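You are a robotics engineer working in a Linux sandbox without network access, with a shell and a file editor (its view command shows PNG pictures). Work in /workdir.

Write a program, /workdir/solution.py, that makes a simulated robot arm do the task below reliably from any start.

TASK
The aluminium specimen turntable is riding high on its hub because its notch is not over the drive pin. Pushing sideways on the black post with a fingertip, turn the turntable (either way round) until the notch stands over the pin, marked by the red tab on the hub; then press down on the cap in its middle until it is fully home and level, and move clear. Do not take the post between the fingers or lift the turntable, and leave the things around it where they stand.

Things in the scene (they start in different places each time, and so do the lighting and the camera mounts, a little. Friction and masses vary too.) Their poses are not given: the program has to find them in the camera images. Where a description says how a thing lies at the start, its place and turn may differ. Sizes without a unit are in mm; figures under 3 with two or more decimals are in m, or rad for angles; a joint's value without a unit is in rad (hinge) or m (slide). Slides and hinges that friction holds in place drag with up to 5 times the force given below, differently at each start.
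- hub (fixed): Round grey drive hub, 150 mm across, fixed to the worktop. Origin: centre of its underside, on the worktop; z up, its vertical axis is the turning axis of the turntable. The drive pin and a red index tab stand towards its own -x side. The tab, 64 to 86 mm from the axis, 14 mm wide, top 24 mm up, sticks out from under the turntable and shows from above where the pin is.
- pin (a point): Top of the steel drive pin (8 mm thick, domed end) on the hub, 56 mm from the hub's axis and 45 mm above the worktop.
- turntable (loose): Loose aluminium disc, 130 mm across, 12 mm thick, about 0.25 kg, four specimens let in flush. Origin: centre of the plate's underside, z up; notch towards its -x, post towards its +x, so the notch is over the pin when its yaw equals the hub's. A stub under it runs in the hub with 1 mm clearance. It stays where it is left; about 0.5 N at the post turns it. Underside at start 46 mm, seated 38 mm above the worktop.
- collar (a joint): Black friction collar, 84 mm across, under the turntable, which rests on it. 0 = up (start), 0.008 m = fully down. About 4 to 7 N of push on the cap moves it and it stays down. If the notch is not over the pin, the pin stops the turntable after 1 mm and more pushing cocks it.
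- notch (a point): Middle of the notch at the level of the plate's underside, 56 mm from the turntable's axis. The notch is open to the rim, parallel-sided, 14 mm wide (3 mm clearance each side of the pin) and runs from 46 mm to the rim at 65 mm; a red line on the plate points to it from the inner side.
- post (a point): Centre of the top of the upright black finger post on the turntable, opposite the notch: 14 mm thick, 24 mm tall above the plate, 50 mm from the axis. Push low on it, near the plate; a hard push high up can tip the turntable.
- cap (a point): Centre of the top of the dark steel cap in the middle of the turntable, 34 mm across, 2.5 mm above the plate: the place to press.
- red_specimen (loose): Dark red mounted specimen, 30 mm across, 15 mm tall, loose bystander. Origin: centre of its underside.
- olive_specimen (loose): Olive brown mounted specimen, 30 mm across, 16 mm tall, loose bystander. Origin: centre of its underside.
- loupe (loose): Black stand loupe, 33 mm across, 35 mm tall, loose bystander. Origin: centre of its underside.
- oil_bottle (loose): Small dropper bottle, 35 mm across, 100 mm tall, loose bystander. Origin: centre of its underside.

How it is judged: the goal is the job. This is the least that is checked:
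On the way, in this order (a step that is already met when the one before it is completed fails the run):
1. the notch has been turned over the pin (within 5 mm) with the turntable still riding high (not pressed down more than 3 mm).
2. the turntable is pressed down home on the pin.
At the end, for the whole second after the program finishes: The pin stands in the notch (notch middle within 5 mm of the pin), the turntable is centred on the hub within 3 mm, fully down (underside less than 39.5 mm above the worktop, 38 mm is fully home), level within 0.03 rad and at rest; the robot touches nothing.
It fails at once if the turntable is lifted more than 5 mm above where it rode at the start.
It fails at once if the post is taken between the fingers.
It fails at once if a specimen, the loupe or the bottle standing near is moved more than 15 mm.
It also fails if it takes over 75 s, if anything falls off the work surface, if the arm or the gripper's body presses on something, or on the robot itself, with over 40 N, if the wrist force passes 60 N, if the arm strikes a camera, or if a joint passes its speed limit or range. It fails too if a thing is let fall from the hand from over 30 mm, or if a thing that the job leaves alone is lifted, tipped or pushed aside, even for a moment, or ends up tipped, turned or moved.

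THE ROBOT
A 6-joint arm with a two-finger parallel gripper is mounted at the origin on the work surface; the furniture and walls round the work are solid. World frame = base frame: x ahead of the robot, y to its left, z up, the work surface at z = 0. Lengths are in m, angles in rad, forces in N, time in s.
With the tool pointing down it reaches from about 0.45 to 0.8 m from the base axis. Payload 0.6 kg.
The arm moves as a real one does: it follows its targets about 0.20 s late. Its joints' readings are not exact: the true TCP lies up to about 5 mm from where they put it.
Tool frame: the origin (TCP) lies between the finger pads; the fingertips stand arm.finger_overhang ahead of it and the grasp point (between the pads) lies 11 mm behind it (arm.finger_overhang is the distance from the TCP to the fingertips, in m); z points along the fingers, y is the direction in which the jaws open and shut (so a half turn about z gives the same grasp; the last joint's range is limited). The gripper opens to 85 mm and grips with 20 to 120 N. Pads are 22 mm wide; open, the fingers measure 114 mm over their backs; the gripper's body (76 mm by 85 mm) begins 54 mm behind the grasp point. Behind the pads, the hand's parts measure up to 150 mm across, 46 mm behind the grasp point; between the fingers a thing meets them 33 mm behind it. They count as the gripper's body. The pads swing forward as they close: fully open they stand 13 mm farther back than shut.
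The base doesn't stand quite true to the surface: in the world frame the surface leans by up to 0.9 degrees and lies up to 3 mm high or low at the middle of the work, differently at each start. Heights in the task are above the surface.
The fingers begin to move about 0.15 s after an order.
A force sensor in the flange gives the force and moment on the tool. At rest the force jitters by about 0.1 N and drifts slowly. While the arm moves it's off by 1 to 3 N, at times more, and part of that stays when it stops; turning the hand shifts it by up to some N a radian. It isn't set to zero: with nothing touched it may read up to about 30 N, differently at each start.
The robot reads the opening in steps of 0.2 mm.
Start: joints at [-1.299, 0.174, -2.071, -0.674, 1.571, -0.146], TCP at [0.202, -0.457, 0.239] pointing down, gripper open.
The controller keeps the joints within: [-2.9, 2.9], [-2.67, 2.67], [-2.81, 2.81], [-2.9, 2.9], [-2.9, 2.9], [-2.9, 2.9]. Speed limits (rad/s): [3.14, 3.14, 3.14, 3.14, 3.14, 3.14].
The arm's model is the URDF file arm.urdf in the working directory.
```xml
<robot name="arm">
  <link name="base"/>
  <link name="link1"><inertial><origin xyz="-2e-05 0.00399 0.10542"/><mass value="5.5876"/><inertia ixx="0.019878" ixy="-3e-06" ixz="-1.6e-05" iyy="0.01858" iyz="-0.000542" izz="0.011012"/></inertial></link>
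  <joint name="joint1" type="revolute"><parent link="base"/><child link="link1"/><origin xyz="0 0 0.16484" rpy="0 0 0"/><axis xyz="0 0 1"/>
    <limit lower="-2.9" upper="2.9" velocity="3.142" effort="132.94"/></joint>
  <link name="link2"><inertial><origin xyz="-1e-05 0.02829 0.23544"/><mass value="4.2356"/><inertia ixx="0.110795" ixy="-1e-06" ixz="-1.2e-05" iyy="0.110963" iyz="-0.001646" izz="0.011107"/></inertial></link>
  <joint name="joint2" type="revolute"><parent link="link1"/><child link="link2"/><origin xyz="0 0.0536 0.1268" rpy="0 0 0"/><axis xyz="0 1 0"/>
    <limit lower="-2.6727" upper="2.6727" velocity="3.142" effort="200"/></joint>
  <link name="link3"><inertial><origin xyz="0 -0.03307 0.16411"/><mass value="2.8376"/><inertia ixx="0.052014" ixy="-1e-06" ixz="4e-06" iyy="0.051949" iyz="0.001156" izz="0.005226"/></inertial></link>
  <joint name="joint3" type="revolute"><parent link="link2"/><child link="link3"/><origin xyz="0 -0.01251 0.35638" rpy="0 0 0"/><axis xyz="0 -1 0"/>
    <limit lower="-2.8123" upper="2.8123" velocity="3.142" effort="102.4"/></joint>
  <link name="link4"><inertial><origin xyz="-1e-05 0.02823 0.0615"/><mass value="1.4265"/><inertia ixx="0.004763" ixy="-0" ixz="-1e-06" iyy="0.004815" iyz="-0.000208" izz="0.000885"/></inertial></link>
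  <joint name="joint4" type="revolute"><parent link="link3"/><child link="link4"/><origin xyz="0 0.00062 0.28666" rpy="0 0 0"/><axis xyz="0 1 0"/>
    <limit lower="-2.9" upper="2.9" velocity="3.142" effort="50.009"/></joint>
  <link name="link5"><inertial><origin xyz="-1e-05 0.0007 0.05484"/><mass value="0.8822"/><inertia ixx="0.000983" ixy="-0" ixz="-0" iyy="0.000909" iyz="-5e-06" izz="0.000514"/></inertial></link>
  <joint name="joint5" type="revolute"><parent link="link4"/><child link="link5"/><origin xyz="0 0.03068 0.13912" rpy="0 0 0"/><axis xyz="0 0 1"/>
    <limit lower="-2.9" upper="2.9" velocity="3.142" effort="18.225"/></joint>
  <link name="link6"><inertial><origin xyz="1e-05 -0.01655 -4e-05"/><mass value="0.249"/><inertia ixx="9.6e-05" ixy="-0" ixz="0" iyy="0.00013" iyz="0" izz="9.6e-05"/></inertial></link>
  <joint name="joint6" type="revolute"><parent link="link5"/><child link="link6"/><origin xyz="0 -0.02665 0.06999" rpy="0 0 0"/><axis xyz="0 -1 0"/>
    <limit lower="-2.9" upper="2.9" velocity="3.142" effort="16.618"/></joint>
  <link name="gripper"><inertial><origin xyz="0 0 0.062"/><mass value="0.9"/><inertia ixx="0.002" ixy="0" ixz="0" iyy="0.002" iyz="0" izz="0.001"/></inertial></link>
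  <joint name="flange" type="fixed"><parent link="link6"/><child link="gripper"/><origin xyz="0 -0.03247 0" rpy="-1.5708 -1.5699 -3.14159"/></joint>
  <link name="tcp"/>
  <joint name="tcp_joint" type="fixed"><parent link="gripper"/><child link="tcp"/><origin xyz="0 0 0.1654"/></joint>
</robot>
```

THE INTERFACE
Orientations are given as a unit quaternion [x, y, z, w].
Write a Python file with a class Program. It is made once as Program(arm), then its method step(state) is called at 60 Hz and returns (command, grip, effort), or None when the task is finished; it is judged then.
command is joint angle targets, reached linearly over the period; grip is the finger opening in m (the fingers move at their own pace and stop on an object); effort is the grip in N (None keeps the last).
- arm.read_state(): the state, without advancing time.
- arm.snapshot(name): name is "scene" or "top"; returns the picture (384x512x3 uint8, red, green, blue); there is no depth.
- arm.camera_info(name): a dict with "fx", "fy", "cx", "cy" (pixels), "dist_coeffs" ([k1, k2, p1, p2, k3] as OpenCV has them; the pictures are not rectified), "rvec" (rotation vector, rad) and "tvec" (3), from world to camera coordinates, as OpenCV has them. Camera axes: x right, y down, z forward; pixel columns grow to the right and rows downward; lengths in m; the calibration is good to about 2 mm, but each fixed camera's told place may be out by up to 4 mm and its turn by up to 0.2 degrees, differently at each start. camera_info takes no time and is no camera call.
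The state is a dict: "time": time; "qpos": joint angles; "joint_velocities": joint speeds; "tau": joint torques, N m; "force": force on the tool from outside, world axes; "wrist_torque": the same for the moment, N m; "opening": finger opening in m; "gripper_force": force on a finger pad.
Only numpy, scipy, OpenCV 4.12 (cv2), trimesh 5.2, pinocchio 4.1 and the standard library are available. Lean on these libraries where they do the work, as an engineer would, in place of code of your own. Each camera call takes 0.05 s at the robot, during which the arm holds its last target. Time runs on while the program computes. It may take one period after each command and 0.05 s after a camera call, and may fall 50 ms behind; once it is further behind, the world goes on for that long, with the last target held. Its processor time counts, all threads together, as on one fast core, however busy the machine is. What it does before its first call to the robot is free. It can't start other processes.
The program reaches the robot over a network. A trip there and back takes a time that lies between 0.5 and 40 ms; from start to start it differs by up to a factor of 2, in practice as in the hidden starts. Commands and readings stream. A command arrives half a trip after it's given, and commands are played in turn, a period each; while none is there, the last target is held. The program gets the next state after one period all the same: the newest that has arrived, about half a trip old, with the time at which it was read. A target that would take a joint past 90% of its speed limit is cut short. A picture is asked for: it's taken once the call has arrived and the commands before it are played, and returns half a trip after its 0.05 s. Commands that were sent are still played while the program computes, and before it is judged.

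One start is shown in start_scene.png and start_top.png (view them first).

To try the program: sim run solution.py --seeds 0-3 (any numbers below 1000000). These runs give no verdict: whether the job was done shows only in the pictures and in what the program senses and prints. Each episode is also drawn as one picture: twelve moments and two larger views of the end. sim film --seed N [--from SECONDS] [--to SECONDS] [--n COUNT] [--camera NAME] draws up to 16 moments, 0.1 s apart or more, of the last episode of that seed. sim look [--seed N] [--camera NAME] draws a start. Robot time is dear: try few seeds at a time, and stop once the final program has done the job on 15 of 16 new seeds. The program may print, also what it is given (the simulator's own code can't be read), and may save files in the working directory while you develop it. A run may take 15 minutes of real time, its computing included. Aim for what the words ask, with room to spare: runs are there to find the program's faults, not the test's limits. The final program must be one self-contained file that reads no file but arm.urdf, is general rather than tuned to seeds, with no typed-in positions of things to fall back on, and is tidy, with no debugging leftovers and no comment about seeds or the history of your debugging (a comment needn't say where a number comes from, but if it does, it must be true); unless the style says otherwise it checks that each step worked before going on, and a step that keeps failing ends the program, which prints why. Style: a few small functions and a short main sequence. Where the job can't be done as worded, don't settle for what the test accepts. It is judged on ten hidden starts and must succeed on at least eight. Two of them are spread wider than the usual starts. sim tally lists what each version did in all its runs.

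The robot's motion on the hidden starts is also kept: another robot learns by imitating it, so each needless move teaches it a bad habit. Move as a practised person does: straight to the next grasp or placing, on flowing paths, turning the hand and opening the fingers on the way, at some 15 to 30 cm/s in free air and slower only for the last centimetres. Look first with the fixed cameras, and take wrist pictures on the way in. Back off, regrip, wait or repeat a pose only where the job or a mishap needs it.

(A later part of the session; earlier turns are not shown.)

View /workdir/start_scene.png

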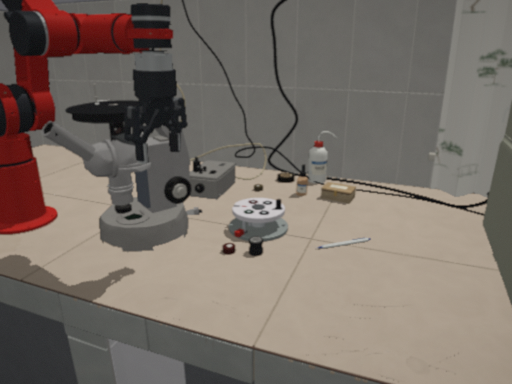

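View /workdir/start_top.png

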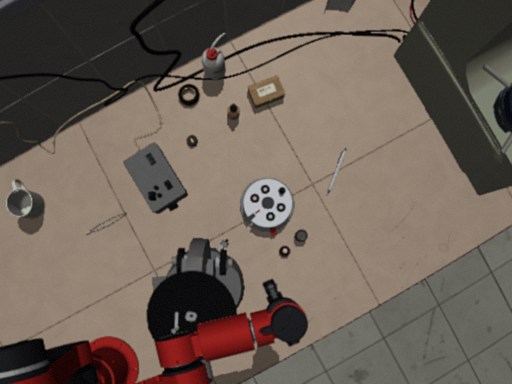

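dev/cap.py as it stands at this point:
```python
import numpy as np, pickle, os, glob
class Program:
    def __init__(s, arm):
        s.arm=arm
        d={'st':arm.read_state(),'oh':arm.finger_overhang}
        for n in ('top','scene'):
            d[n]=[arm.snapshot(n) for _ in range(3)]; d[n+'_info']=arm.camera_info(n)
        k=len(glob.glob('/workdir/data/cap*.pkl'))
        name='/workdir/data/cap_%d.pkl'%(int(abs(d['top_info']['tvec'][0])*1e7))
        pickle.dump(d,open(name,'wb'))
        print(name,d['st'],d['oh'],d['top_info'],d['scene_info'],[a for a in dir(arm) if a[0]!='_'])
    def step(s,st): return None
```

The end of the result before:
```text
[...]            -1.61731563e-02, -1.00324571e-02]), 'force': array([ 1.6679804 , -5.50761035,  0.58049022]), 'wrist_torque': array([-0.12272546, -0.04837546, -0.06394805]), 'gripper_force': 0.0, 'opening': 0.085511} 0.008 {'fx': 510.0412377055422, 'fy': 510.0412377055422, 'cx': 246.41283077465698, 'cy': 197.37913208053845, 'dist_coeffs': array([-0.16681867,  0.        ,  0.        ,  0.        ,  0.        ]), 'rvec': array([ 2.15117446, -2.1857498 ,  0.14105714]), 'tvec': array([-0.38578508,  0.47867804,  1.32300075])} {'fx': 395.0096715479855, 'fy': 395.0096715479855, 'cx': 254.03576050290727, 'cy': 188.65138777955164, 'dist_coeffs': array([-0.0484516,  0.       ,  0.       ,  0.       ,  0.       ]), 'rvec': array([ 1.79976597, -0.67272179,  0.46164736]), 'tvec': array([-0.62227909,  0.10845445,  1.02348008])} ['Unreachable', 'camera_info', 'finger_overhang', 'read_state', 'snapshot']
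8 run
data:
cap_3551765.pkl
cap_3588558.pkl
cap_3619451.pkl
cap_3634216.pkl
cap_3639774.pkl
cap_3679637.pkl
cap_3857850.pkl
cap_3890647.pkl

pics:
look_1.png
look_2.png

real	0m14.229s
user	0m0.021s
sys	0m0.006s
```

```bash
cd /workdir; cat > dev/u.py <<'E'
import numpy as np, cv2, pickle, glob
ids=[3588558,3679637,3551765,3619451,3639774,3634216,3890647,3857850]
def load(i): return pickle.load(open('/workdir/data/cap_%d.pkl'%ids[i],'rb'))
def K(c): return np.array([[c['fx'],0,c['cx']],[0,c['fy'],c['cy']],[0,0,1]])
def proj(c,P): return cv2.projectPoints(np.asarray(P,float).reshape(-1,3),c['rvec'],c['tvec'],K(c),c['dist_coeffs'])[0].reshape(-1,2)
def pos(c): return -cv2.Rodrigues(c['rvec'])[0].T@c['tvec']
E
cat > dev/v.py <<'E'
from u import *
for n in('top','scene'):
    ims=[load(i)[n][0][...,::-1] for i in range(8)]
    cv2.imwrite('/workdir/pics/all_%s.png'%n,np.vstack([np.hstack(ims[:3]),np.hstack(ims[3:6]),np.hstack(ims[6:]+[ims[0]*0])]))
    for i in range(3): print(n,pos(load(i)[n+'_info']))
    d=load(0)[n]; print(np.std(d[0].astype(float)-d[1])/1.41)
E
python3 dev/v.py
```

View /workdir/pics/all_top.png

View /workdir/pics/all_scene.png

```text
top [ 0.32246965 -0.36611168  1.3835903 ]
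top [ 0.34148457 -0.36487366  1.37956789]
top [ 0.30517311 -0.38718581  1.40338375]
1.4151978756016166
scene [-0.10937084 -1.12399676  0.4286397 ]
scene [-0.08870526 -1.10223062  0.44421815]
scene [-0.1146615  -1.12685643  0.43264835]
0.7922979460250854
```

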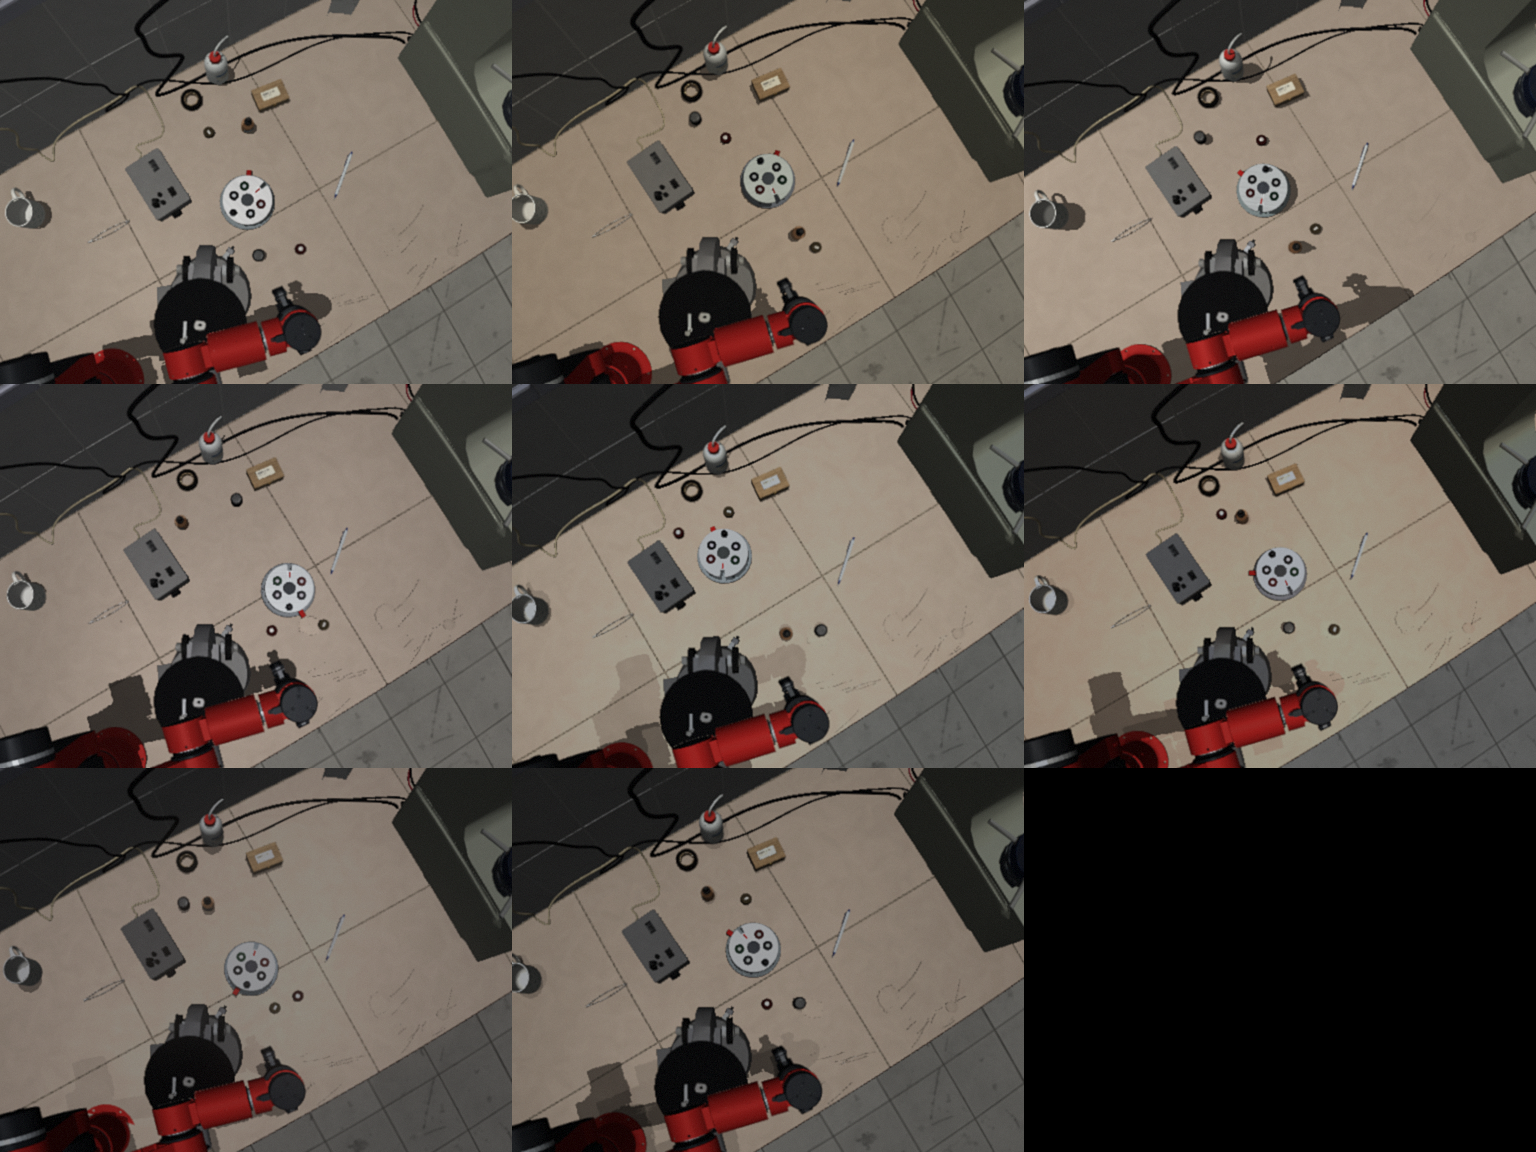

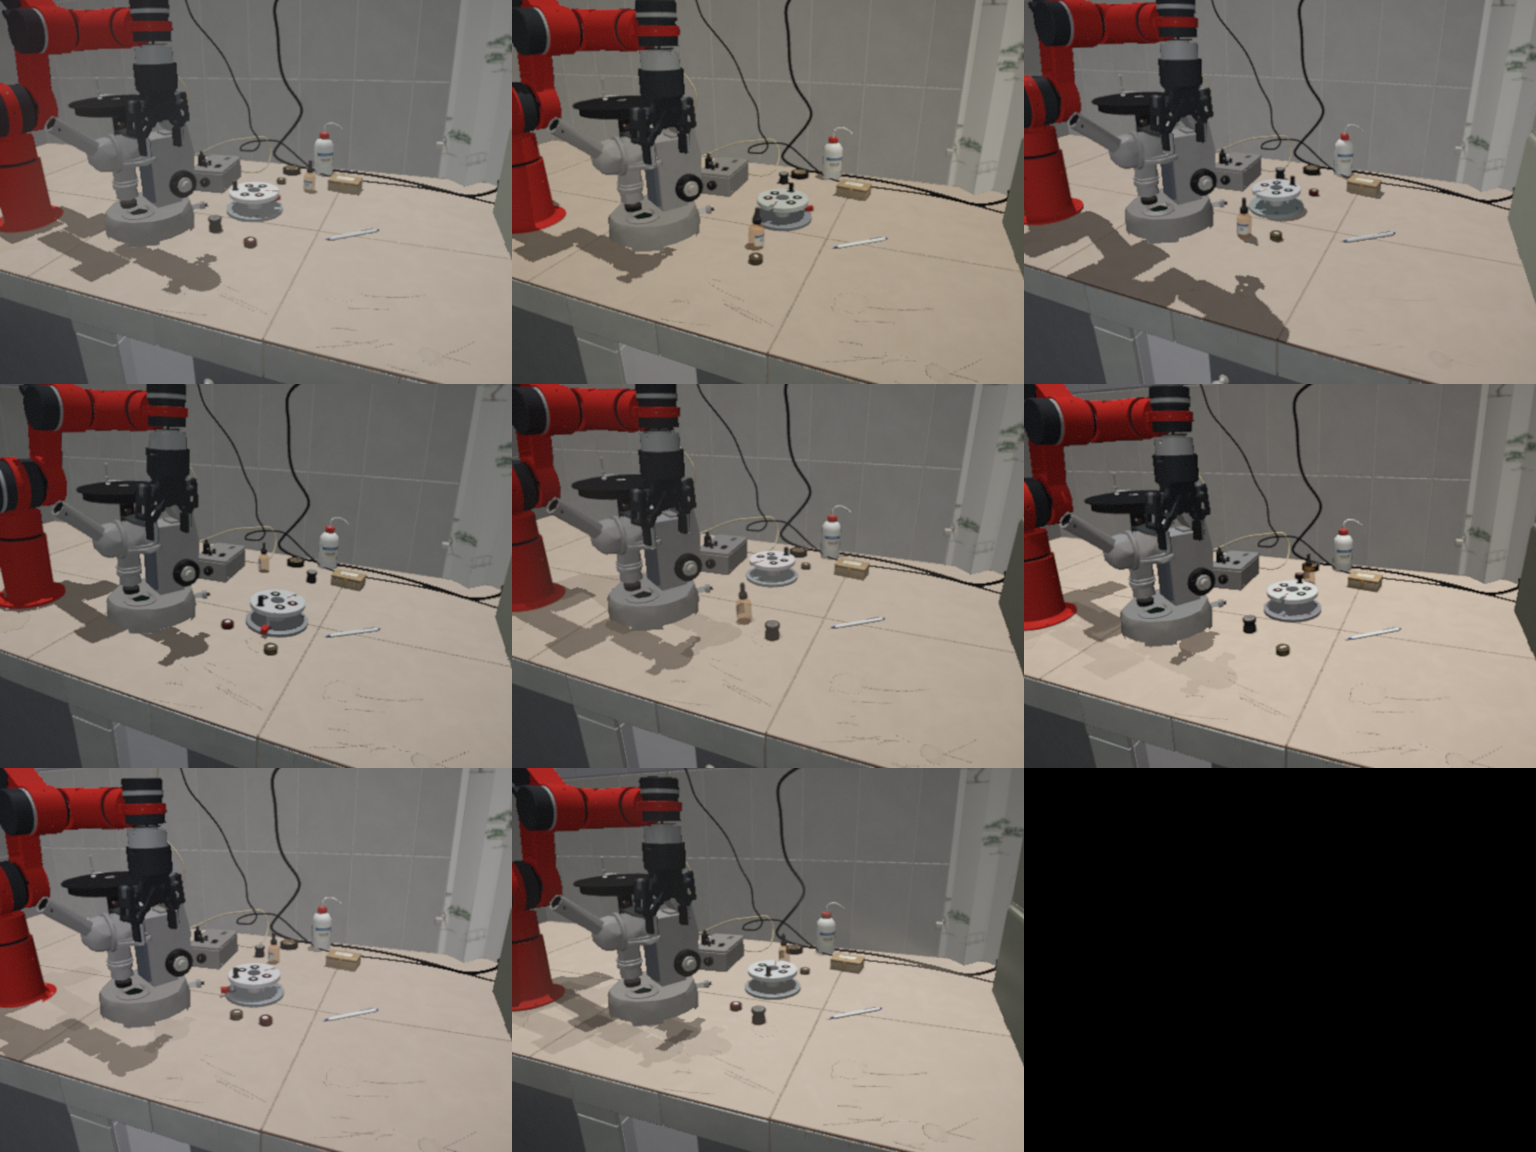

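```bash
cd /workdir; cat > dev/v2.py <<'E'
from u import *
def ortho(im,c,x0,y0,half,z,res):
    n=int(2*half/res); g=(np.arange(n)-(n-1)/2)*res
    X,Y=np.meshgrid(x0+g,y0-g)
    uv=proj(c,np.dstack([X,Y,X*0+z])).reshape(n,n,2).astype(np.float32)
    return cv2.remap(im,uv[...,0],uv[...,1],cv2.INTER_CUBIC)
def back(c,uv,z):
    p=cv2.undistortPoints(np.array(uv,float).reshape(-1,1,2),K(c),c['dist_coeffs']).reshape(2)
    r=cv2.Rodrigues(c['rvec'])[0].T@np.r_[p,1]; o=pos(c)
    return o+r*(z-o[2])/r[2]
if __name__=='__main__':
  d=load(0)
  o=ortho(d['top'][0],d['top_info'],.4,-.2,.5,0,.001)[...,::-1].copy()
  for k in range(10):
    cv2.line(o,(k*100,0),(k*100,1000),(0,255,0),1);cv2.line(o,(0,k*100),(1000,k*100),(0,255,0),1)
    cv2.putText(o,'%.1f'%(-.1+k*.1),(k*100,12),0,.5,(255,255,255));cv2.putText(o,'%.1f'%(.3-k*.1),(0,k*100),0,.5,(255,255,255))
  cv2.imwrite('/workdir/pics/o.png',o)
  px=[(247,200),(768-512,178),(1263-1024,188),(289,588-384),(723-512,553-384),(1280-1024,571-384),(251,966-768),(753-512,947-768)]
  T=[];S=[]
  for i in range(8):
    d=load(i);p=back(d['top_info'],px[i],.058);print(p,np.hypot(*p[:2]))
    T.append(ortho(d['top'][0],d['top_info'],p[0],p[1],.095,.058,.0005)[...,::-1])
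    u=proj(d['scene_info'],p)[0].astype(int)
    S.append(cv2.resize(d['scene'][0][u[1]-30:u[1]+46,u[0]-38:u[0]+38],None,fx=5,fy=5,interpolation=cv2.INTER_CUBIC)[...,::-1])
  cv2.imwrite('/workdir/pics/z.png',np.vstack([np.hstack(T[:4]),np.hstack(S[:4]),np.hstack(T[4:]),np.hstack(S[4:])]))
E
python3 dev/v2.py
```

View /workdir/pics/o.png

View /workdir/pics/z.png

```text
[ 0.48568618 -0.35878709  0.058     ] 0.6038370988628131
[ 0.51201843 -0.40251794  0.058     ] 0.6512937612035484
[ 0.50125628 -0.35104908  0.058     ] 0.61195859150725
[ 0.45317778 -0.48057255  0.058     ] 0.6605452924747296
[ 0.57695863 -0.28862946  0.058     ] 0.6451265179465548
[ 0.51040987 -0.39917838  0.058     ] 0.6479672931600614
[ 0.47072595 -0.39092639  0.058     ] 0.6118875381755832
[ 0.51775274 -0.37962444  0.058     ] 0.6420144935549559
```

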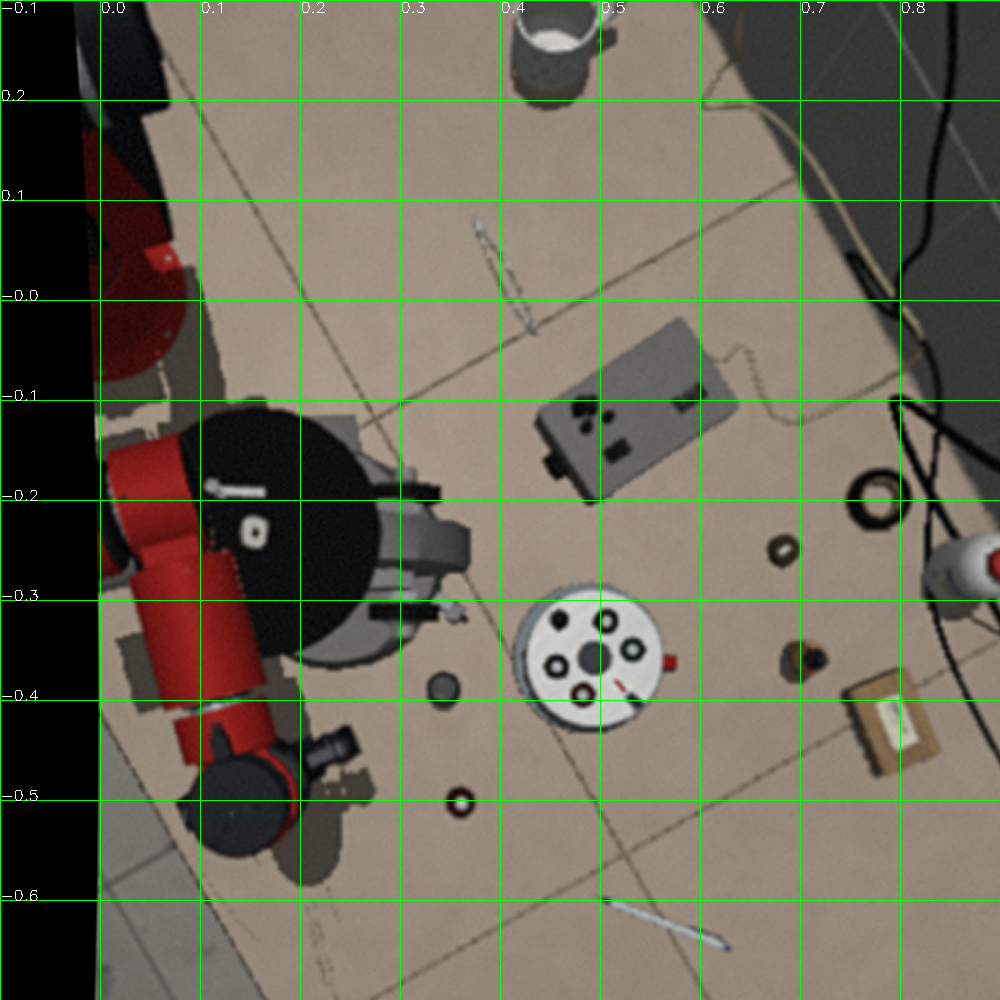

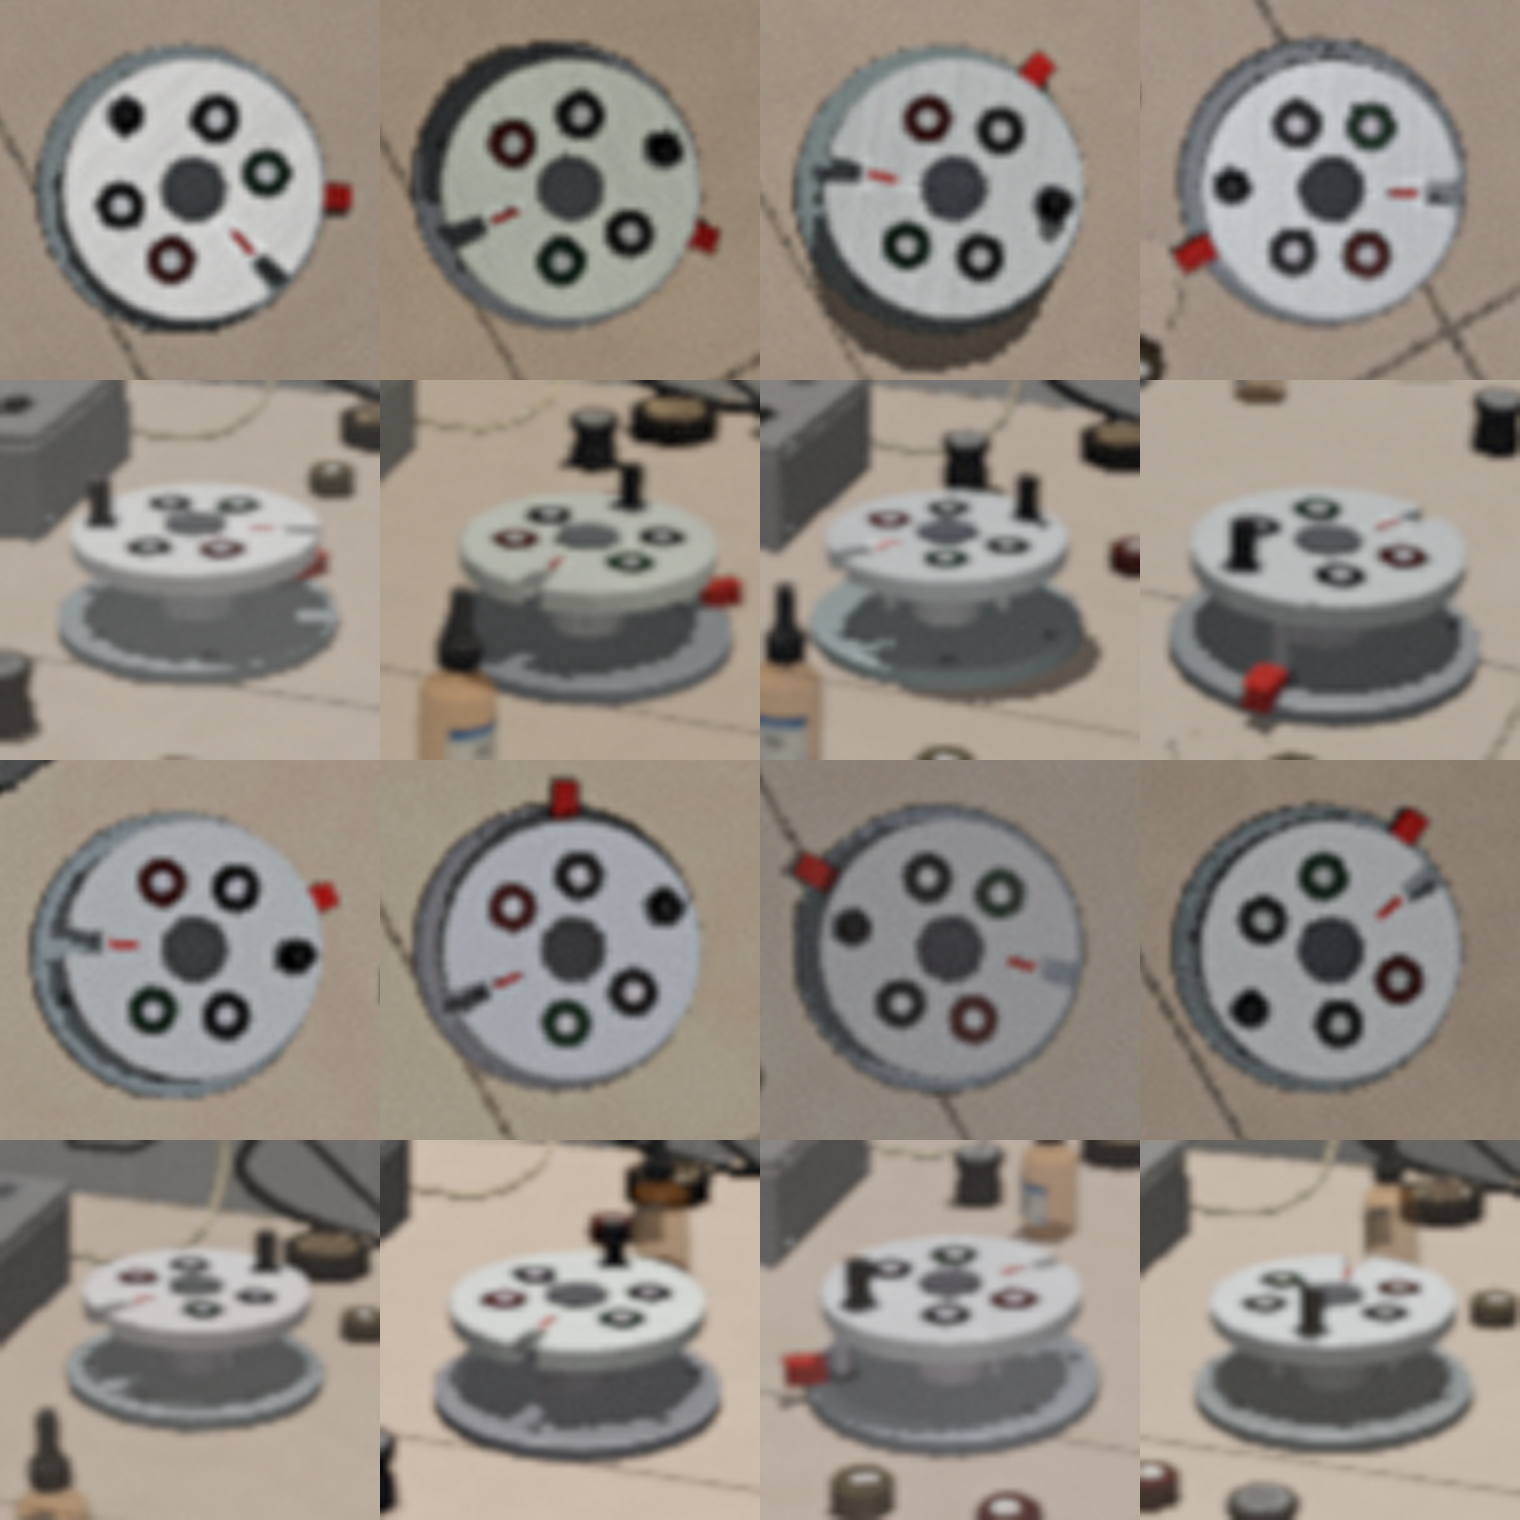

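```bash
cd /workdir; cat > dev/v3.py <<'E'
from u import *
d=load(5)
a=cv2.resize(d['scene'][0][60:280,0:220],None,fx=4,fy=4,interpolation=cv2.INTER_CUBIC)
b=cv2.resize(d['top'][0][164:384,110:330],None,fx=4,fy=4,interpolation=cv2.INTER_CUBIC)
o=(np.hstack([a,b])/255.)**.6*255
cv2.imwrite('/workdir/pics/z.png',o[...,::-1])
E
python3 dev/v3.py
```

View /workdir/pics/z.png

```text
[ WARN:0@0.090] global loadsave.cpp:1063 imwrite_ Unsupported depth image for selected encoder is fallbacked to CV_8U.
```

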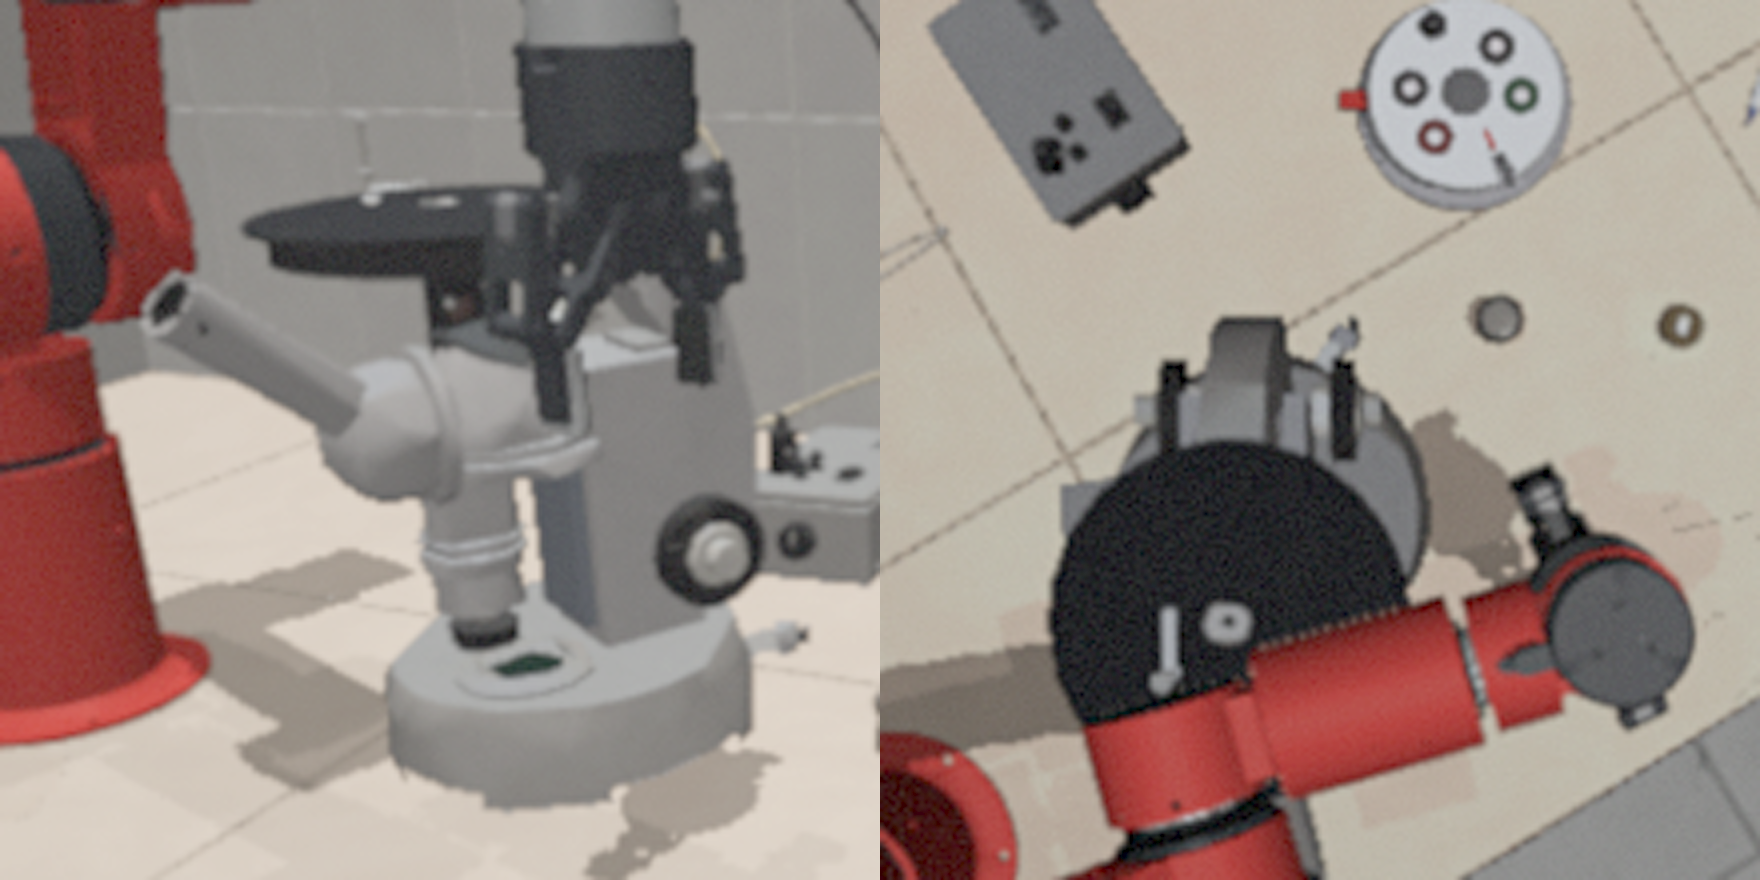

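```bash
cd /workdir; cat > dev/v4.py <<'E'
from v2 import *
d=load(5)
def tri(s,t):
    best=min(np.arange(0,.5,.001),key=lambda z:np.linalg.norm(proj(d['scene_info'],back(d['top_info'],t,z))[0]-s))
    p=back(d['top_info'],t,best);return p,proj(d['scene_info'],p)[0]-s
S=lambda x,y:np.array([x/4-.4,60+y/4-.4]);T=lambda x,y:np.array([110+(x-880)/4-.4,164+y/4-.4])
p,e=tri(S(438,202),T(1227,622));print(p,e)
print(tri(S(372,190),T(1163,683)))
print(back(d['top_info'],T(1053,622),p[2]),back(d['top_info'],T(1227,440),p[2]))
print(tri(S(715,550),T(1375,410)))
import pinocchio as pin
m=pin.buildModelFromUrdf('/workdir/arm.urdf');D=m.createData()
pin.framesForwardKinematics(m,D,d['st']['qpos'])
for i in range(1,7):print(i,D.oMi[i].translation)
print(D.oMf[m.getFrameId('tcp')])
E
python3 dev/v4.py
```

```text
[ 0.19103481 -0.26515576  0.318     ] [ 0.10913373 -0.1505711 ]
(array([ 0.16013229, -0.23181374,  0.325     ]), array([-3.84671487, -0.24083071]))
[ 0.19155522 -0.17248214  0.318     ] [ 0.28679209 -0.26628369  0.318     ]
(array([ 0.30162559, -0.33754011,  0.115     ]), array([ 2.13886647, -0.07271363]))
1 [0.      0.      0.16484]
2 [0.05163558 0.014378   0.29164   ]
3 [ 0.05610744 -0.04831802  0.64265626]
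4 [ 0.11679466 -0.26395225  0.46378962]
5 [ 0.18366816 -0.38974199  0.46307322]
6 [ 0.20240653 -0.45703354  0.43606315]
  R =
    0.404922     -0.91435  -0.00134943
   -0.914337    -0.404923   0.00496953
  -0.0050903 -0.000778435    -0.999987
  p =  0.20214 -0.45605 0.238196
```

```bash
cd /workdir; cat > dev/clear.py <<'E'
import numpy as np, pinocchio as pin
from scipy.spatial.transform import Rotation as Rot
m=pin.buildModelFromUrdf('/workdir/arm.urdf');D=m.createData();F=m.getFrameId('tcp')
def ik(p,R,q):
    for _ in range(100):
        J=pin.computeFrameJacobian(m,D,q,F,pin.LOCAL_WORLD_ALIGNED);pin.framesForwardKinematics(m,D,q);T=D.oMf[F]
        e=np.r_[p-T.translation,pin.log3(R@T.rotation.T)]
        if np.abs(e).max()<1e-6:return q
        d=np.linalg.solve(J.T@J+1e-5*np.eye(6),J.T@e);q=q+d*min(1,.3/np.abs(d).max())
def clear(q):
    pin.forwardKinematics(m,D,q);out=[]
    # capsules in joint frames (rough)
    for j,a,b,r in [(2,(0,.04,0),(0,.04,.356),.06),(3,(0,-.035,0),(0,-.035,.287),.045),(4,(0,-.05,0),(0,.04,0),.045),(4,(0,.03,0),(0,.03,.2),.038)]:
        P=np.array([D.oMi[j].act(np.array(a)+(np.array(b)-a)*t) for t in np.linspace(0,1,30)])
        dr=np.maximum(np.hypot(P[:,0]-.191,P[:,1]+.265)-.097,0);dz=np.maximum(P[:,2]-.322,0)
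        out.append(np.hypot(dr,dz).min()-r)
    return min(out)
if __name__=='__main__':
  for az in(-52,-45,-38,-30):
    print('az',az)
    for r in(.52,.55,.58,.62,.66,.70,.74):
        row=[]
        for th in(0,10,15,20,25,30,35):
            a=np.radians(az);R=(Rot.from_euler('z',a-.11)*Rot.from_euler('y',np.radians(180+th))*Rot.from_euler('z',np.pi)).as_matrix()
            q=ik(np.array([r*np.cos(a),r*np.sin(a),.065]),R,np.array([-.9,.7,-1.6,-.7,1.57,0]))
            row.append('  --' if q is None else '%4.0f'%(clear(q)*1e3))
        print(r,*row)
E
python3 dev/clear.py
```

```text
az -52
0.52  -45  -45  -35  -20  -10    3   24
0.55  -45  -45  -31  -19   -0   23   40
0.58  -45  -45  -28   -3   20   38   51
0.62  -45  -24   -0   21   38   50   39
0.66  -43    1   21   36   44   28    4
0.7  -20   18   32   32   14  -17   --
0.74   -3   24   16   -5   --   --   --
az -45
0.52  -45  -45  -31  -20  -10    3   23
0.55  -45  -45  -31  -19   -1   22   39
0.58  -45  -45  -29   -4   19   37   50
0.62  -45  -24   -0   21   38   50   52
0.66  -42    1   21   37   47   41   17
0.7  -19   19   32   40   28   -4   --
0.74   -1   25   30    9   --   --   --
az -38
0.52  -45  -45  -31  -20   -9    8   30
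0.55  -45  -45  -31  -16    6   30   47
0.58  -45  -45  -20    5   29   45   57
0.62  -45  -11   11   31   47   57   60
0.66  -27   13   31   45   54   54   37
0.7   -5   29   41   48   44   19   --
0.74   11   34   37   27   --   --   --
az -30
0.52  -45  -45  -30  -12    8   29   51
0.55  -45  -34  -15    7   30   52   66
0.58  -39  -12    8   31   50   65   74
0.62  -15   18   36   53   66   74   75
0.66    6   38   53   65   71   68   51
0.7   24   51   61   64   57   26   --
0.74   37   54   54   39   --   --   --
```

```bash
cd /workdir; cat > dev/vis.py <<'E'
import cv2
import numpy as np
from scipy.optimize import least_squares

PLATE_R, PLATE_TOP, TRAVEL = 0.065, 0.058, 0.008
CAP_R, CAP_H = 0.017, 0.0025
POST_AT, POST_R, POST_H = 0.050, 0.007, 0.024
RING_AT, RING_R, RING_HOLE = 0.037, 0.0125, 0.0058
RING_ANGLES = np.radians([60, 120, 240, 300])
PIN_AT = 0.056
BLUR = 0.65

def unit(a):
    return np.array([np.cos(a), np.sin(a), 0.0])

def wrap(a):
    return (a + np.pi) % (2 * np.pi) - np.pi

class Camera:
    def __init__(self, info):
        self.K = np.array([[info["fx"], 0, info["cx"]], [0, info["fy"], info["cy"]], [0, 0, 1]])
        self.dist = np.asarray(info["dist_coeffs"], float)
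        self.rvec, self.tvec = np.asarray(info["rvec"], float), np.asarray(info["tvec"], float)
        self.R = cv2.Rodrigues(self.rvec)[0]
        self.origin = -self.R.T @ self.tvec

    def project(self, points):
        points = np.asarray(points, float).reshape(-1, 3)
        return cv2.projectPoints(points, self.rvec, self.tvec, self.K, self.dist)[0].reshape(-1, 2)

    def on_level(self, pixels, z):
        flat = cv2.undistortPoints(np.asarray(pixels, float).reshape(-1, 1, 2), self.K, self.dist).reshape(-1, 2)
        rays = np.c_[flat, np.ones(len(flat))] @ self.R
        return self.origin + rays * (z - self.origin[2]) / rays[:, 2:]

    def plan_view(self, image, corner, shape, z, pitch):
        """row = +y, column = +x"""
        f = (self.origin[2] - z) / pitch
        c = (self.origin[:2] - corner[:2]) / pitch
        K = np.array([[f, 0, c[0]], [0, -f, c[1]], [0, 0, 1]])
        maps = cv2.initUndistortRectifyMap(self.K, self.dist, np.diag([1., -1, -1]) @ self.R.T, K, shape, cv2.CV_32FC1)
        return cv2.remap(image, *maps, cv2.INTER_LINEAR)
E
cat > dev/t1.py <<'E'
from u import *
from vis import *
import time
def sketch(yaw,pitch=.0025):
    g=np.arange(-25,26)*pitch; X,Y=np.meshgrid(g,g)
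    disc=lambda p,r: np.clip((r-np.hypot(X-p[0],Y-p[1]))/pitch/1.5+.5,0,1)
    t=1-.75*disc((0,0),CAP_R)-disc(POST_AT*unit(yaw),.009)
    for a in RING_ANGLES:
        p=RING_AT*unit(yaw+a); t-=.85*(disc(p,RING_R)-disc(p,RING_HOLE))
    return t.astype(np.float32)[7:-7,7:-7] if 0 else t.astype(np.float32), (np.hypot(X,Y)<.061)
acc=[]
out=[]
for i in range(8):
    d=load(i);c=Camera(d['top_info']);g=cv2.cvtColor(d['top'][0],cv2.COLOR_RGB2GRAY).astype(np.float32)
    t0=time.time()
    corner=np.array([0,-.85]);pv=c.plan_view(g,corner,(340,500),PLATE_TOP,.0025)
    ys=np.radians(np.arange(0,360,6));T=[sketch(y) for y in ys];m=T[0][1];T=np.array([t[0] for t in T])
    mean=T.mean(0);mean[~m]=mean[m].mean()
    sc=cv2.matchTemplate(pv,mean,cv2.TM_CCOEFF_NORMED)
    V=T[:,m]-T[:,m].mean(1,keepdims=True);V/=np.linalg.norm(V,axis=1,keepdims=True)
    res=[]
    for k in range(6):
        _,s,_,(x,y)=cv2.minMaxLoc(sc);cv2.circle(sc,(x,y),8,-1,-1)
        v=pv[y:y+51,x:x+51][m];v=v-v.mean();r=V@v/(np.linalg.norm(v)+1e-6);j=r.argmax()
        res.append((round(s,2),round(r[j],2),round(r[(j+30)%60],2),j*6,(corner+(np.array([x,y])+25)*.0025).round(4)))
    print(i,time.time()-t0,res[:3]);out.append(res[0])
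pickle.dump(out,open('/workdir/data/coarse.pkl','wb'))
E
python3 dev/t1.py
```

```text
0 0.02711033821105957 [(0.73, np.float32(0.46), np.float32(0.46), np.int64(306), array([ 0.6675, -0.255 ])), (0.7, np.float32(0.43), np.float32(0.42), np.int64(282), array([ 0.36  , -0.4975])), (0.59, np.float32(0.44), np.float32(0.42), np.int64(126), array([ 0.3425, -0.39  ]))]
1 0.023506879806518555 [(0.72, np.float32(0.44), np.float32(0.43), np.int64(90), array([ 0.62  , -0.2925])), (0.48, np.float32(0.46), np.float32(0.28), np.int64(222), array([ 0.3675, -0.4775])), (0.47, np.float32(0.34), np.float32(0.33), np.int64(90), array([ 0.6625, -0.21  ]))]
2 0.02319192886352539 [(0.7, np.float32(0.43), np.float32(0.42), np.int64(270), array([ 0.6325, -0.35  ])), (0.57, np.float32(0.4), np.float32(0.4), np.int64(336), array([ 0.64  , -0.1975])), (0.53, np.float32(0.43), np.float32(0.43), np.int64(324), array([ 0.3425, -0.43  ]))]
3 0.022925853729248047 [(0.66, np.float32(0.42), np.float32(0.41), np.int64(90), array([ 0.635, -0.195])), (0.6, np.float32(0.43), np.float32(0.39), np.int64(300), array([ 0.695 , -0.3425])), (0.56, np.float32(0.88), np.float32(0.77), np.int64(180), array([ 0.4525, -0.48  ]))]
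4 0.02371358871459961 [(0.76, np.float32(0.46), np.float32(0.46), np.int64(6), array([ 0.3675, -0.535 ])), (0.71, np.float32(0.47), np.float32(0.41), np.int64(216), array([ 0.36 , -0.445])), (0.54, np.float32(0.44), np.float32(0.35), np.int64(168), array([ 0.69 , -0.305]))]
5 0.02289557456970215 [(0.76, np.float32(0.46), np.float32(0.45), np.int64(66), array([ 0.3525, -0.5375])), (0.73, np.float32(0.46), np.float32(0.45), np.int64(306), array([ 0.36  , -0.4175])), (0.52, np.float32(0.92), np.float32(0.81), np.int64(24), array([ 0.5125, -0.4   ]))]
6 0.02256298065185547 [(0.57, np.float32(0.42), np.float32(0.39), np.int64(120), array([ 0.395 , -0.5175])), (0.53, np.float32(0.95), np.float32(0.8), np.int64(168), array([ 0.47, -0.39])), (0.47, np.float32(0.39), np.float32(0.3), np.int64(96), array([ 0.6375, -0.2725]))]
7 0.022699356079101562 [(0.76, np.float32(0.47), np.float32(0.46), np.int64(306), array([ 0.6475, -0.3625])), (0.75, np.float32(0.47), np.float32(0.45), np.int64(54), array([ 0.37 , -0.495])), (0.67, np.float32(0.41), np.float32(0.4), np.int64(312), array([ 0.37  , -0.4125]))]
```

```bash
cd /workdir; cat > dev/t1.py <<'E'
from u import *
from vis import *
import time
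P=.0035;N=16
def sketch(yaw):
    g=np.arange(-N,N+1)*P; X,Y=np.meshgrid(g,g)
    disc=lambda p,r: np.clip((r-np.hypot(X-p[0],Y-p[1]))/P/1.5+.5,0,1)
    t=1-.75*disc((0,0),CAP_R)-disc(POST_AT*unit(yaw),.009)
    for a in RING_ANGLES:
        p=RING_AT*unit(yaw+a); t-=.85*(disc(p,RING_R)-disc(p,RING_HOLE))
    m=np.hypot(X,Y)<.061
    return np.where(m,t,t[m].mean()).astype(np.float32)
acc=[]
out=[]
for i in range(8):
    d=load(i);c=Camera(d['top_info']);g=cv2.cvtColor(d['top'][0],cv2.COLOR_RGB2GRAY).astype(np.float32)
    t0=time.time()
    corner=np.array([0,-.85]);pv=c.plan_view(cv2.GaussianBlur(g,(0,0),.6),corner,(250,330),PLATE_TOP,P)
    ys=np.radians(np.arange(0,360,10))
    sc=np.array([cv2.matchTemplate(pv,sketch(y),cv2.TM_CCOEFF_NORMED) for y in ys])
    j,y,x=np.unravel_index(sc.argmax(),sc.shape)
    b=sc.max();fl=sc[(j+18)%36,y-1:y+2,x-1:x+2].max();sc[:,y-8:y+8,x-8:x+8]=0
    p=corner+(np.array([x,y])+N)*P
    print(i,time.time()-t0,b,fl,sc.max(),j*10,p);out.append((p[0],p[1],ys[j]))
pickle.dump(out,open('/workdir/data/coarse.pkl','wb'))
E
python3 dev/t1.py
cat > dev/t2.py <<'E'
# fit the plate's markings, average aligned views
from u import *
from vis import *
co=pickle.load(open('/workdir/data/coarse.pkl','rb'))
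S=4
def fit(c,g,x0,name):
    u=c.project([*x0[:2],PLATE_TOP])[0].round().astype(int);R=26
    f=(np.arange((2*R+1)*S)+.5)/S-.5-R
    px=np.dstack(np.meshgrid(u[0]+f,u[1]+f));n=len(f)
    W=c.on_level(px,PLATE_TOP).reshape(n,n,3);Wc=c.on_level(px,PLATE_TOP+CAP_H).reshape(n,n,3)
    I=g[u[1]-R:u[1]+R+1,u[0]-R:u[0]+R+1]
    dn=lambda a:cv2.resize(a,(2*R+1,)*2,interpolation=cv2.INTER_AREA)
    w=dn(W)[...,:2]-x0[:2];m=(np.hypot(w[...,0],w[...,1])<.056)&(np.abs(w@unit(x0[2])[:2])<.038)
    def res(v):
        x,y,yaw,at,ro,ri,ang,bl,cr=v
        disc=lambda W,p,r:np.clip((r-np.hypot(W[...,0]-x-p[0],W[...,1]-y-p[1]))/.0007+.5,0,1)
        B=[disc(Wc,(0,0),cr)];H=0
        for a in (ang,np.pi-ang,np.pi+ang,-ang):
            p=at*unit(yaw+a);h=disc(W,p,ri);B.append(disc(W,p,ro)-h);H=H+h
        A=np.array([cv2.GaussianBlur(dn(b),(5,5),bl)[m] for b in B+[H]]+[np.ones(m.sum())]).T
        k=np.linalg.lstsq(A,I[m],rcond=None)[0];res.k=k
        return A@k-I[m]
    r=least_squares(res,[*x0,.037,.0125,.0058,1.05,.65,.017],x_scale=[1e-3,1e-3,.02,1e-3,1e-3,1e-3,.02,.1,1e-3],diff_step=1e-4,loss='soft_l1',f_scale=4)
    print(name,(r.x*[1e3,1e3,57.296,1e3,1e3,1e3,57.296,1,1e3]).round(2),r.fun.std().round(1),res.k.round());return r.x
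np.set_printoptions(suppress=True,linewidth=200)
acc=[];fine=[]
for i in range(8):
    d=load(i);c=Camera(d['top_info']);g=cv2.cvtColor(d['top'][0],cv2.COLOR_RGB2GRAY).astype(float)
    x=fit(c,g,np.array(co[i]),'top');fine.append(x[:3])
    fit(Camera(d['scene_info']),cv2.cvtColor(d['scene'][0],cv2.COLOR_RGB2GRAY).astype(float),x[:3],'  sc')
    gg=np.arange(-280,281)*.00025;X,Y=np.meshgrid(gg,gg)
    Pw=np.r_[x[:2],PLATE_TOP]+X[...,None]*unit(x[2])+Y[...,None]*unit(x[2]+np.pi/2)
    uv=c.project(Pw).reshape(561,561,2).astype(np.float32);acc.append(cv2.remap(d['top'][0],uv[...,0],uv[...,1],cv2.INTER_CUBIC))
cv2.imwrite('/workdir/pics/z.png',np.mean(acc,0).astype(np.uint8)[...,::-1])
pickle.dump(fine,open('/workdir/data/fine.pkl','wb'))
E
python3 dev/t2.py
```

View /workdir/pics/z.png

```text
0 0.048743486404418945 0.8318175 0.723289 0.47322363 130 [ 0.4865 -0.36  ]
1 0.04615354537963867 0.80986214 0.7288847 0.53162557 20 [ 0.511 -0.402]
2 0.04158830642700195 0.8635454 0.74566644 0.557622 350 [ 0.504  -0.3495]
3 0.03970503807067871 0.88049185 0.76580507 0.48052052 180 [ 0.455 -0.479]
4 0.03892803192138672 0.7927666 0.6741161 0.51686203 0 [ 0.581 -0.29 ]
5 0.03899788856506348 0.7886291 0.676621 0.47727242 20 [ 0.511  -0.3985]
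6 0.041803598403930664 0.8582083 0.72678185 0.50740045 170 [ 0.4725 -0.3915]
7 0.03847455978393555 0.82024884 0.7137093 0.5057843 220 [ 0.518 -0.381]
top [ 487.46 -358.63  132.54   37.17   11.98    5.56   60.18    0.64   16.48] 9.2 [-142. -187. -181. -182. -190.  -28.  200.]
  sc [ 493.88 -348.89  132.43   37.42    6.65   10.93   59.81    0.81   17.3 ] 9.0 [-107.  160.  159.  156.  155.  -34.  201.]
top [ 512.5  -401.77   22.56   36.9    12.04    5.53   60.04    0.65   16.65] 8.4 [-110. -158. -151. -154. -154.  -23.  166.]
  sc [ 516.09 -407.82   22.58   36.86   11.81    4.77   60.38    0.72   17.38] 9.7 [ -86. -133. -128. -129. -125.   -6.  178.]
top [ 503.18 -350.28  350.72   37.06   11.82    5.4    59.98    0.65   16.41] 6.9 [-121. -165. -164. -165. -167.  -15.  179.]
  sc [ 497.5  -348.34  350.25   37.85   12.73   -3.59   60.36    0.72   18.09] 14.4 [-94. -93. -90. -94. -94.   0. 184.]
top [ 454.2  -480.33  178.2    37.01   12.05    5.37   60.02    0.65   16.57] 9.0 [-137. -155. -159. -161. -160.  -21.  192.]
  sc [ 446.88 -483.39  178.98   36.76   11.61    3.73   59.12    0.83   16.88] 14.5 [ -99. -137. -141. -133. -190.   48.  184.]
top [ 579.17 -288.39   -4.31   36.98    9.68    7.93   60.08   -0.52   16.7 ] 7.5 [-118. -628. -611. -605. -630.    9.  172.]
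  sc [ 583.63 -282.91   -3.51   36.71   12.13    1.65   59.89    0.71   16.55] 9.9 [-106. -104. -115. -120. -112.  189.  199.]
top [ 511.84 -399.14   24.97   36.95    9.77    7.99   60.     -0.06   16.47] 7.5 [-119. -579. -542. -553. -588.   14.  168.]
  sc [ 510.95 -401.16   24.4    37.13   11.26    5.32   59.93    0.77   16.76] 12.4 [-120. -171. -167. -162. -168.  -36.  210.]
top [ 470.96 -390.36  167.96   37.12   12.33    5.28   60.04    0.64   16.84] 5.3 [ -84. -108.  -99.  -99. -109.    8.  142.]
  sc [ 476.7  -378.95  168.52   37.46    8.62   10.7    59.62    0.81   16.64] 20.9 [-100.  237.  214.  258.  307.  -43.  189.]
top [ 518.3  -379.84  216.21   37.12   12.13    5.33   59.88    0.64   16.63] 6.4 [-111. -140. -139. -137. -139.  -20.  158.]
  sc [ 515.61 -379.9   215.43   37.2    11.5     5.07   59.78    0.7    18.62] 29.9 [-104. -123. -114. -125. -114.  -32.  193.]
```

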